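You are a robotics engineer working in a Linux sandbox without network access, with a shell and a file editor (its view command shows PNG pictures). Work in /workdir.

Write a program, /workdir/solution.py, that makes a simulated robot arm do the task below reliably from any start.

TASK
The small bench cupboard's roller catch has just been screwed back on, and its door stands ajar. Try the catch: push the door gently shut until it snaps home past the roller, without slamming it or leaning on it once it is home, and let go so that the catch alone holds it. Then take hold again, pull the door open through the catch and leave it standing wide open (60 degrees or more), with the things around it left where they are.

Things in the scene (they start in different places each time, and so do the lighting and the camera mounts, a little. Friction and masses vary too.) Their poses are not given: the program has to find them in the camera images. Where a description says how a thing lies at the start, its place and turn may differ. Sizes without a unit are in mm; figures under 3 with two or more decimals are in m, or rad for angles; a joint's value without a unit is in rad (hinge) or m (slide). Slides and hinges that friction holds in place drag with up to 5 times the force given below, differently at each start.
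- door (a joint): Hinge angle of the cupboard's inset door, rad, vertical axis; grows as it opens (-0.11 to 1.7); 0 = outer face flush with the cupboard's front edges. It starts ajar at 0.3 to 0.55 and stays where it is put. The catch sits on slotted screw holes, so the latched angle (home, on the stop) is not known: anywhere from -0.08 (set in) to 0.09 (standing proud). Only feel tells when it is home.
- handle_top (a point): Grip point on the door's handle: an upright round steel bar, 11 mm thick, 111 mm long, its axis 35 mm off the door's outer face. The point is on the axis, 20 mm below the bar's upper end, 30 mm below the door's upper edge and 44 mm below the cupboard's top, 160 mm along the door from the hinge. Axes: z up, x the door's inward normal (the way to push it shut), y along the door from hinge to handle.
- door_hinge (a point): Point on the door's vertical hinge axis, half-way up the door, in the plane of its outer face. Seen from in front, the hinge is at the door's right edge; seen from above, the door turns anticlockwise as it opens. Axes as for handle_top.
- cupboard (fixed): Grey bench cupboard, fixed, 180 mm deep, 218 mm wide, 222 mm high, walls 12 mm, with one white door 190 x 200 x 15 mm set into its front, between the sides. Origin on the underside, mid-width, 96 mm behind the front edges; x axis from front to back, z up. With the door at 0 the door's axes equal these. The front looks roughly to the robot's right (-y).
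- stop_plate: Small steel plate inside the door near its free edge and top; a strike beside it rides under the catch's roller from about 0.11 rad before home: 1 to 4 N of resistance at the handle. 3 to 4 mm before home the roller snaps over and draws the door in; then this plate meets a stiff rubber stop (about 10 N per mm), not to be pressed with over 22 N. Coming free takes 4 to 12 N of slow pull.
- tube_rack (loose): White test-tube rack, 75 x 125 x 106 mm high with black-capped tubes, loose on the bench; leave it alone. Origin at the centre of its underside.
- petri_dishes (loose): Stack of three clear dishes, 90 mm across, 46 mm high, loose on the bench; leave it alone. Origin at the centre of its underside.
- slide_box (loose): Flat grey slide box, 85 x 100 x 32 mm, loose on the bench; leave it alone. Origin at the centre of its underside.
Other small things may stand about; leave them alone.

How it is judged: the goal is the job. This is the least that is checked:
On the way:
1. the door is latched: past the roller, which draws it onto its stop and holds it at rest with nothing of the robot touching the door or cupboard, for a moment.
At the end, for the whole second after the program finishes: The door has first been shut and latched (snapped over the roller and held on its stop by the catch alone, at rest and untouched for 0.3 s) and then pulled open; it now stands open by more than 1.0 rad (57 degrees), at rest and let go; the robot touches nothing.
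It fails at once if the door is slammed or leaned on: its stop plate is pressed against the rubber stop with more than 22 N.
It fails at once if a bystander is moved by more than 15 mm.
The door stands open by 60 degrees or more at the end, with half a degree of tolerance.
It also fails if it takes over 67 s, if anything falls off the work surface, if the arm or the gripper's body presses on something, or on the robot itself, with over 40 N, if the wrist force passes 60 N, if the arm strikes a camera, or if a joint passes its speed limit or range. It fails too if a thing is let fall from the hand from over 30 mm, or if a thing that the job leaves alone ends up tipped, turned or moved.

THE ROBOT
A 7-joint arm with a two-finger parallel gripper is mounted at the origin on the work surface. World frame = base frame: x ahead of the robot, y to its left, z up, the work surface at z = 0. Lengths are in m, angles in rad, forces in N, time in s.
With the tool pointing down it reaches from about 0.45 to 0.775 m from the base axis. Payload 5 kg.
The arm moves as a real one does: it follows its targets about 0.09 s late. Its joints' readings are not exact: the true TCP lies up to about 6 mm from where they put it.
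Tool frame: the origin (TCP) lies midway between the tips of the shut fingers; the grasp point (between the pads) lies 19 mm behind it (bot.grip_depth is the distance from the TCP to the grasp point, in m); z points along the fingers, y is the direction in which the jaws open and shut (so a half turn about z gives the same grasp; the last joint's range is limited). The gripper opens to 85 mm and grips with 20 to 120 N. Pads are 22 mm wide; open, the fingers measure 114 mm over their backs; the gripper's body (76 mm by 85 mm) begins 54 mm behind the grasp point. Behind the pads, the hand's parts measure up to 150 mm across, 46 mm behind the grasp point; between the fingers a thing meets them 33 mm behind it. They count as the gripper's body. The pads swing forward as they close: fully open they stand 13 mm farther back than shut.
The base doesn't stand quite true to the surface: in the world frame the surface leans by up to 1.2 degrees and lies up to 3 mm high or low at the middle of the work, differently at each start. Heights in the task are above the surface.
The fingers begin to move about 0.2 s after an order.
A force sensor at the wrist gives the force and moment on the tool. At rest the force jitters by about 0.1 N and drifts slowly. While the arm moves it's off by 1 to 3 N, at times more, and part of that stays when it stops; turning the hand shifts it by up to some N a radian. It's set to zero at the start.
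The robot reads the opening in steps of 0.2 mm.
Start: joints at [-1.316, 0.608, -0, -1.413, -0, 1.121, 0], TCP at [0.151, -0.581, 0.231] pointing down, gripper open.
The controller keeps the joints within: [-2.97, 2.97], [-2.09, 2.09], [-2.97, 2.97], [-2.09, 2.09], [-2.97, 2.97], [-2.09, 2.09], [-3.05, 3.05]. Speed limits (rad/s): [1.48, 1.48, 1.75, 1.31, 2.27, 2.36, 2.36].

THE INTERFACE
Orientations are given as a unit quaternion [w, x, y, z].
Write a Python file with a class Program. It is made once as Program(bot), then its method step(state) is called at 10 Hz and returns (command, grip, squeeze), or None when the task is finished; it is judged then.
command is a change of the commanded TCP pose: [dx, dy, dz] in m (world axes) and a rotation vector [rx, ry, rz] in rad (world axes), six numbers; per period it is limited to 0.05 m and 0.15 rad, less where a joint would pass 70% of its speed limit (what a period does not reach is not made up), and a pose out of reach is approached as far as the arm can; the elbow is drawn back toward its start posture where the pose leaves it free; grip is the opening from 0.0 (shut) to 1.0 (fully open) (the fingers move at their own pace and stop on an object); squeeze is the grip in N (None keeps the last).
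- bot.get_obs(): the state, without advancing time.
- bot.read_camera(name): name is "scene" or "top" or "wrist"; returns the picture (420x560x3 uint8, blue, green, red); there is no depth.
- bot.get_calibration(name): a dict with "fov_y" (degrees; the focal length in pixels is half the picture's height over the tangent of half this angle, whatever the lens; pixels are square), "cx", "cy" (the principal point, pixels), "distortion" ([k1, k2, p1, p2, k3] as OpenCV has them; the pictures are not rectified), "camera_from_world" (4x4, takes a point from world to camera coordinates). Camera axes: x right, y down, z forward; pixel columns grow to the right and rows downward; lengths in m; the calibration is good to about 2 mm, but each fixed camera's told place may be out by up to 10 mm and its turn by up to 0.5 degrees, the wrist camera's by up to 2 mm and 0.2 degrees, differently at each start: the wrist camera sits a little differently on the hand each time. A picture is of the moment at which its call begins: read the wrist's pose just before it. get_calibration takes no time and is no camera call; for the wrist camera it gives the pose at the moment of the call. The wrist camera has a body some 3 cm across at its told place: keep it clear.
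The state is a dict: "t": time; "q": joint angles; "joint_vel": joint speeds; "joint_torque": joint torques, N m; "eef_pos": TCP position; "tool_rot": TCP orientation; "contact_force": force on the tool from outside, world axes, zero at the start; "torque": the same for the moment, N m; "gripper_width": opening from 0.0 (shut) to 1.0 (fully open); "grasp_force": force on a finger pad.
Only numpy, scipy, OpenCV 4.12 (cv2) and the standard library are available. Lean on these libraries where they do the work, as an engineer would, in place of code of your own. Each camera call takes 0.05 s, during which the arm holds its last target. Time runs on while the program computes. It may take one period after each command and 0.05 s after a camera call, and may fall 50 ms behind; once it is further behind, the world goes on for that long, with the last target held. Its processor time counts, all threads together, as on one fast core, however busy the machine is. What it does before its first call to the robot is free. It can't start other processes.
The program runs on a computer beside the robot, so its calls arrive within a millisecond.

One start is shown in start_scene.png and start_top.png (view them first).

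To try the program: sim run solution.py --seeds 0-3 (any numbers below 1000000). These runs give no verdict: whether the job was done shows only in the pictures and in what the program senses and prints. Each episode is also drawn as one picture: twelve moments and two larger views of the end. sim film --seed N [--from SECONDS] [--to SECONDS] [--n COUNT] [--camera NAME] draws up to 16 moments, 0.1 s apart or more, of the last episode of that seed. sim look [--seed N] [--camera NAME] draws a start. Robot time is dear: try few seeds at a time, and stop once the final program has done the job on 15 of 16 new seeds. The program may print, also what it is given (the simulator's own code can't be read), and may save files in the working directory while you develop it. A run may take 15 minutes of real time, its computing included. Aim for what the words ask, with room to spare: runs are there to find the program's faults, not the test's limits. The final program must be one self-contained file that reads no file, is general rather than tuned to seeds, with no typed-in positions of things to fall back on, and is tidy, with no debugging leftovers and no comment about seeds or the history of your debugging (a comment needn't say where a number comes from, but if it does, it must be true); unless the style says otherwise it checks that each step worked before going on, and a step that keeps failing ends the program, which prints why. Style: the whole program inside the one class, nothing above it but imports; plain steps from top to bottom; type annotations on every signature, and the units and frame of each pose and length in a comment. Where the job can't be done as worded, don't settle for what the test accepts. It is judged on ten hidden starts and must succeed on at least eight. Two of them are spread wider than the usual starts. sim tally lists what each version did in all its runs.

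View /workdir/start_scene.png

View /workdir/start_top.png

```bash
cd /workdir; ls -la; sim --help; sim run --help; sim look --help; sim film --help; nproc; python3 -c "import numpy, scipy, cv2; print(numpy.__version__, scipy.__version__, cv2.__version__)"
```

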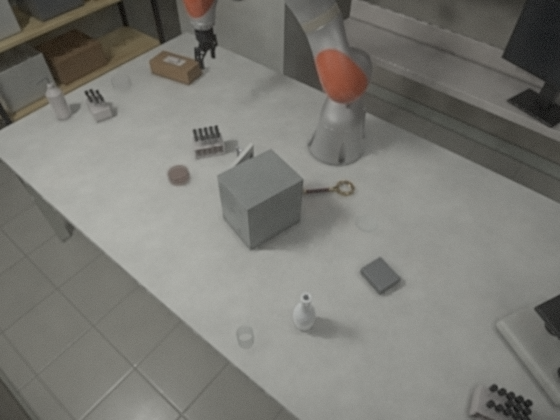

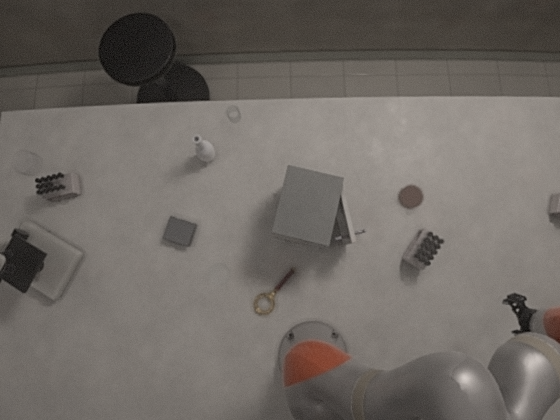

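```text
total 588
drwxr-xr-x  3 agent agent   4096 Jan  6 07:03 .
drwxr-xr-x 23 root  root    4096 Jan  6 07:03 ..
drwxr-xr-x  2 agent agent   4096 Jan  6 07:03 pics
-rw-r--r--  1 agent agent 289416 Jan  1  1970 start_scene.png
-rw-r--r--  1 agent agent 295190 Jan  1  1970 start_top.png
usage: sim [-h] {run,look,film,tally} ...

positional arguments:
  {run,look,film,tally}

options:
  -h, --help            show this help message and exit
usage: sim run [-h] [--seeds SEEDS] [--film] program

positional arguments:
  program

options:
  -h, --help     show this help message and exit
  --seeds SEEDS
  --film
usage: sim look [-h] [--seed SEED] [--camera CAMERA]

options:
  -h, --help       show this help message and exit
  --seed SEED
  --camera CAMERA
usage: sim film [-h] [--seed SEED] [--from START] [--to STOP] [--n N]
                [--camera CAMERA]

options:
  -h, --help       show this help message and exit
  --seed SEED
  --from START
  --to STOP
  --n N
  --camera CAMERA
4
2.3.5 1.16.1 4.12.0
```

```bash
cd /workdir; for s in 0 1 2 3 4 5; do sim look --seed $s --camera top; done; sim look --seed 0 --camera wrist; sim look --seed 0; ls pics; sim tally
```

```text
picture: /workdir/pics/look_1.png
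picture: /workdir/pics/look_2.png
picture: /workdir/pics/look_3.png
picture: /workdir/pics/look_4.png
picture: /workdir/pics/look_5.png
picture: /workdir/pics/look_6.png
picture: /workdir/pics/look_7.png
picture: /workdir/pics/look_8.png
look_1.png
look_2.png
look_3.png
look_4.png
look_5.png
look_6.png
look_7.png
look_8.png
no runs yet
```

```bash
cd /workdir; python3 -c "
import cv2,numpy as np
im=[cv2.imread(f'pics/look_{i}.png') for i in range(1,9)]
print([i.shape for i in im])
im=[cv2.resize(i,(560,420)) for i in im]
im.append(im[0]*0)
cv2.imwrite('m.png',np.vstack([np.hstack(im[i:i+3]) for i in (0,3,6)]))"
```

View /workdir/m.png

```text
[(420, 560, 3), (420, 560, 3), (420, 560, 3), (420, 560, 3), (420, 560, 3), (420, 560, 3), (420, 560, 3), (420, 560, 3)]
```

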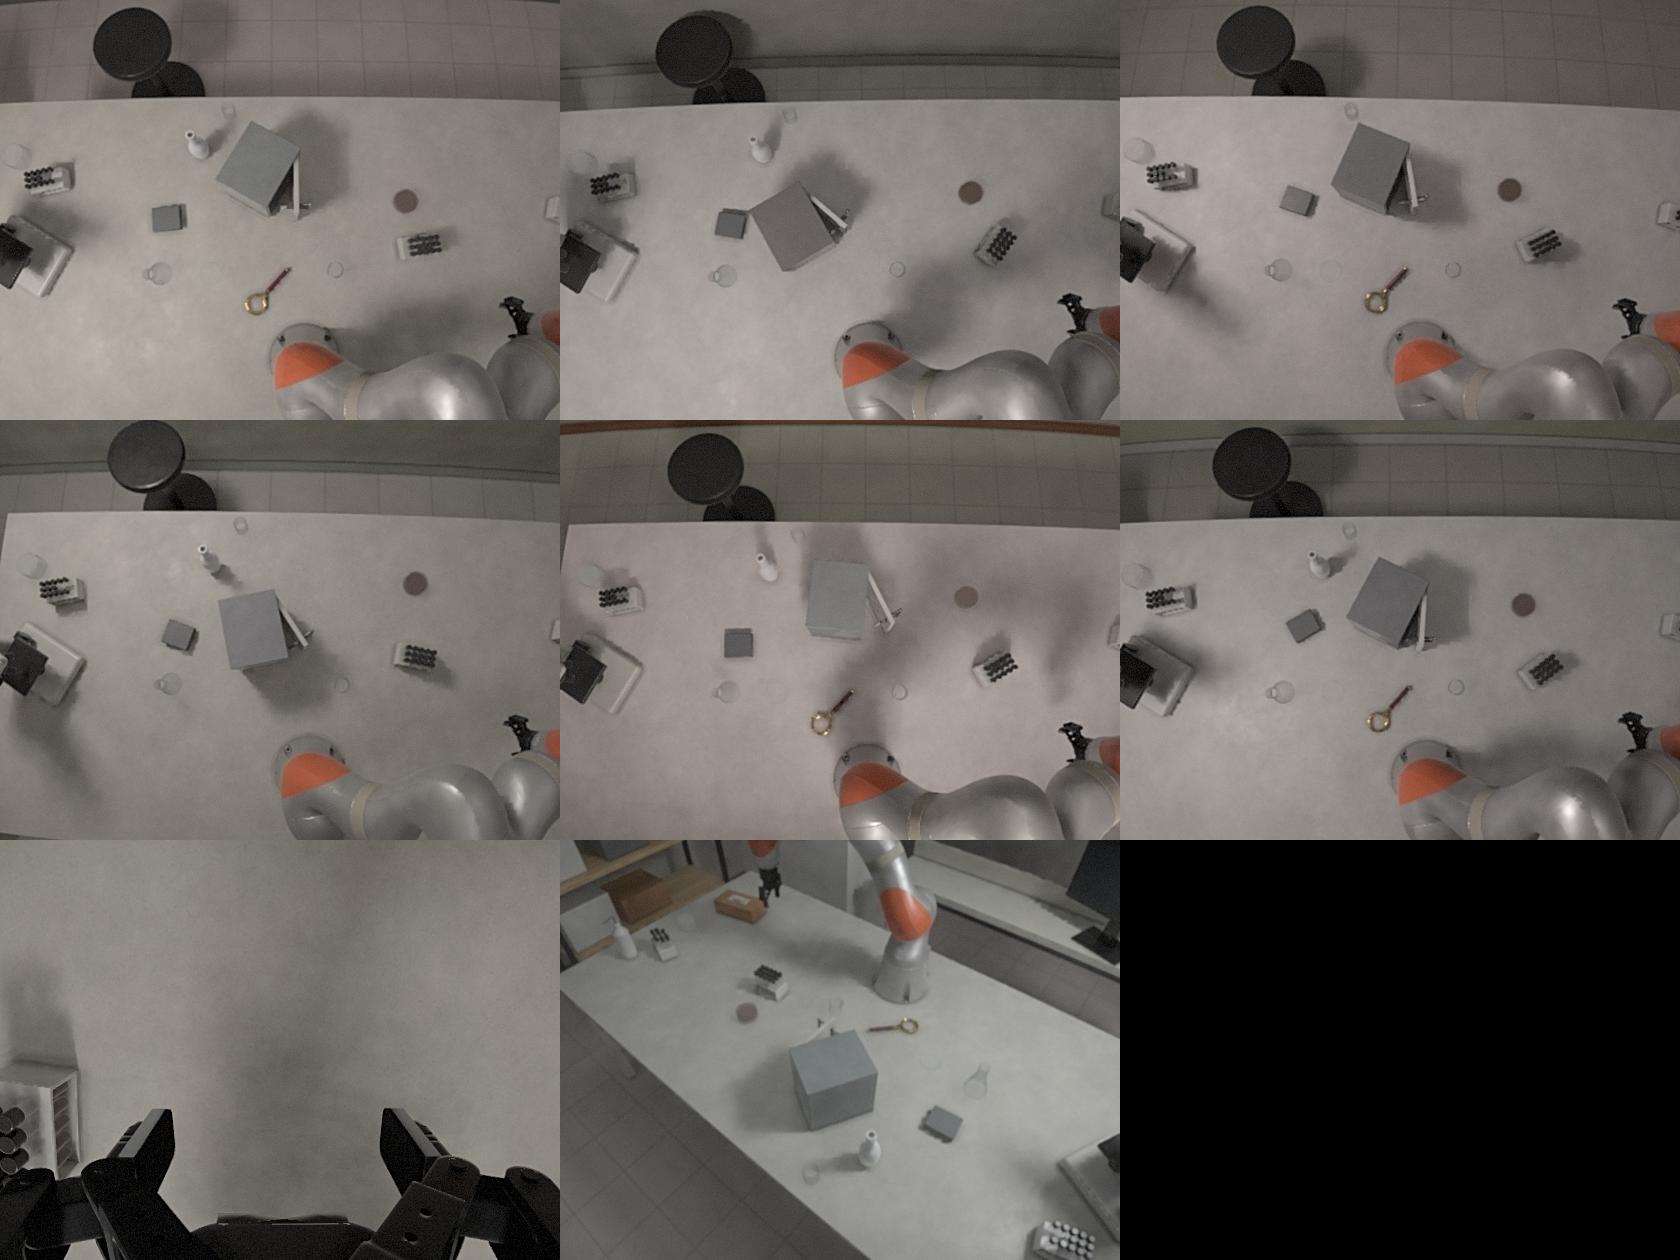

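```bash
cd /workdir; mkdir -p d; cat > p0.py <<'E'
import numpy as np, pickle, time
from scipy.spatial.transform import Rotation as R
class Program:
    def __init__(s,bot): s.bot=bot
    def step(s,st):
        np.set_printoptions(precision=4,suppress=True)
        b=s.bot; D={}
        for n in('top','scene','wrist'):
            c=b.get_calibration(n); D[n]=(b.read_camera(n),c)
            print(n,c, np.linalg.inv(c['camera_from_world']))
        print(st,b.grip_depth)
        T=np.eye(4);T[:3,:3]=R.from_quat(st['tool_rot'],scalar_first=True).as_matrix();T[:3,3]=st['eef_pos']
        print(T, np.linalg.inv(T)@np.linalg.inv(c['camera_from_world']))
        pickle.dump(D,open(f'/workdir/d/s{time.time():.3f}.pkl','wb'))
        return None
E
sim run p0.py --seeds 0-1; ls d
```

```text
seed 0: ran (1.45 s)
  peaks (forces smoothed over 0.04 s; joint_speed as a share of its limit): {'wrist_N': 0.04, 'joint_speed': 0.0}
  printed:
    top {'fov_y': 58.478738962805046, 'cx': 285.60088692106484, 'cy': 203.52615390773008, 'distortion': array([-0.0841,  0.    ,  0.    ,  0.    ,  0.    ]), 'camera_from_world': array([[-0.0102, -0.9999, -0.0098,  0.0683],
           [-0.9878,  0.0116, -0.1551,  0.539 ],
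           [ 0.1552,  0.0081, -0.9879,  1.2742],
           [ 0.    ,  0.    ,  0.    ,  1.    ]])} [[-0.0102 -0.9878  0.1552  0.3354]
     [-0.9999  0.0116  0.0081  0.0517]
     [-0.0098 -0.1551 -0.9879  1.343 ]
     [ 0.      0.      0.      1.    ]]
    scene {'fov_y': 54.55855034493734, 'cx': 278.56183738539926, 'cy': 208.2071142458949, 'distortion': array([-0.0601,  0.    ,  0.    ,  0.    ,  0.    ]), 'camera_from_world': array([[-0.6253,  0.7801,  0.0198,  0.2506],
           [ 0.5989,  0.496 , -0.6287, -0.2657],
           [-0.5003, -0.3812, -0.7774,  1.7579],
           [ 0.    ,  0.    ,  0.    ,  1.    ]])} [[-0.6253  0.5989 -0.5003  1.1953]
     [ 0.7801  0.496  -0.3812  0.6065]
     [ 0.0198 -0.6287 -0.7774  1.1945]
     [ 0.      0.      0.      1.    ]]
    wrist {'fov_y': 61.59467476695804, 'cx': 271.6833686235981, 'cy': 207.82697822601963, 'distortion': array([-0.0775,  0.    ,  0.    ,  0.    ,  0.    ]), 'camera_from_world': array([[-0.9679, -0.2515, -0.0013,  0.003 ],
           [-0.2418,  0.9293,  0.2792,  0.54  ],
           [-0.069 ,  0.2706, -0.9602,  0.5465],
           [ 0.    ,  0.    ,  0.    ,  1.    ]])} [[-0.9679 -0.2418 -0.069   0.1712]
     [-0.2515  0.9293  0.2706 -0.6489]
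     [-0.0013  0.2792 -0.9602  0.374 ]
     [ 0.      0.      0.      1.    ]]
    {'t': 0.0, 'q': array([-1.316 ,  0.6078,  0.    , -1.4132,  0.    ,  1.1206,  0.    ]), 'joint_vel': array([-0.0033, -0.0011, -0.003 ,  0.0002,  0.0015,  0.0051,  0.0003]), 'joint_torque': array([ -0.1295, -58.1348,  -0.5541,  24.0026,  -0.6517,  -0.0263,
             0.0063]), 'eef_pos': array([ 0.1512, -0.5806,  0.2313]), 'tool_rot': array([-0.    ,  0.7912, -0.6115, -0.    ]), 'contact_force': array([0., 0., 0.]), 'torque': array([-0.0045, -0.0029, -0.0067]), 'grasp_force': 0.0, 'gripper_width': 1.0009953161592504} 0.0187
    [[ 0.252  -0.9677  0.      0.1512]
     [-0.9677 -0.252   0.     -0.5806]
     [-0.     -0.     -1.      0.2313]
     [ 0.      0.      0.      1.    ]] [[-0.0006 -0.9602 -0.2792  0.0711]
     [ 1.     -0.0002 -0.0014 -0.0021]
     [ 0.0013 -0.2792  0.9602 -0.1427]
     [ 0.      0.      0.      1.    ]]
seed 1: ran (1.45 s)
  peaks (forces smoothed over 0.04 s; joint_speed as a share of its limit): {'wrist_N': 0.04, 'joint_speed': 0.0}
  printed:
    top {'fov_y': 58.478738962805046, 'cx': 285.60088692106484, 'cy': 203.52615390773008, 'distortion': array([-0.0841,  0.    ,  0.    ,  0.    ,  0.    ]), 'camera_from_world': array([[-0.0202, -0.9998, -0.0044,  0.0925],
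           [-0.989 ,  0.0206, -0.1464,  0.5282],
           [ 0.1464,  0.0013, -0.9892,  1.2983],
           [ 0.    ,  0.    ,  0.    ,  1.    ]])} [[-0.0202 -0.989   0.1464  0.3342]
     [-0.9998  0.0206  0.0013  0.0799]
     [-0.0044 -0.1464 -0.9892  1.362 ]
     [ 0.      0.      0.      1.    ]]
    scene {'fov_y': 54.55855034493734, 'cx': 278.56183738539926, 'cy': 208.2071142458949, 'distortion': array([-0.0601,  0.    ,  0.    ,  0.    ,  0.    ]), 'camera_from_world': array([[-0.6046,  0.7964,  0.0154,  0.2427],
           [ 0.6009,  0.4687, -0.6475, -0.2791],
           [-0.5229, -0.3822, -0.7619,  1.7294],
           [ 0.    ,  0.    ,  0.    ,  1.    ]])} [[-0.6046  0.6009 -0.5229  1.2187]
     [ 0.7964  0.4687 -0.3822  0.5985]
     [ 0.0154 -0.6475 -0.7619  1.1333]
     [ 0.      0.      0.      1.    ]]
    wrist {'fov_y': 61.59467476695804, 'cx': 271.6833686235981, 'cy': 207.82697822601963, 'distortion': array([-0.0775,  0.    ,  0.    ,  0.    ,  0.    ]), 'camera_from_world': array([[-0.9679, -0.2515, -0.0013,  0.003 ],
           [-0.2418,  0.9293,  0.2792,  0.54  ],
           [-0.069 ,  0.2706, -0.9602,  0.5465],
           [ 0.    ,  0.    ,  0.    ,  1.    ]])} [[-0.9679 -0.2418 -0.069   0.1712]
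     [-0.2515  0.9293  0.2706 -0.6489]
     [-0.0013  0.2792 -0.9602  0.374 ]
     [ 0.      0.      0.      1.    ]]
    {'t': 0.0, 'q': array([-1.316 ,  0.6078,  0.    , -1.4132,  0.    ,  1.1206, -0.    ]), 'joint_vel': array([-0.0028, -0.0001,  0.0036,  0.0029,  0.002 ,  0.0031,  0.0014]), 'joint_torque': array([  0.975 , -58.3883,  -0.0314,  23.8966,  -0.5961,  -0.0022,
             0.0062]), 'eef_pos': array([ 0.1512, -0.5806,  0.2313]), 'tool_rot': array([-0.    ,  0.7912, -0.6115, -0.    ]), 'contact_force': array([0., 0., 0.]), 'torque': array([ 0.0066, -0.0152,  0.0045]), 'grasp_force': 0.0, 'gripper_width': 1.0009953161592504} 0.0187
    [[ 0.252  -0.9677 -0.      0.1512]
     [-0.9677 -0.252   0.     -0.5806]
     [-0.     -0.     -1.      0.2313]
     [ 0.      0.      0.      1.    ]] [[-0.0006 -0.9602 -0.2792  0.0711]
     [ 1.     -0.0002 -0.0014 -0.0021]
     [ 0.0013 -0.2792  0.9602 -0.1427]
     [ 0.      0.      0.      1.    ]]
2 run
s1799219091.284.pkl
s1799219091.481.pkl
```

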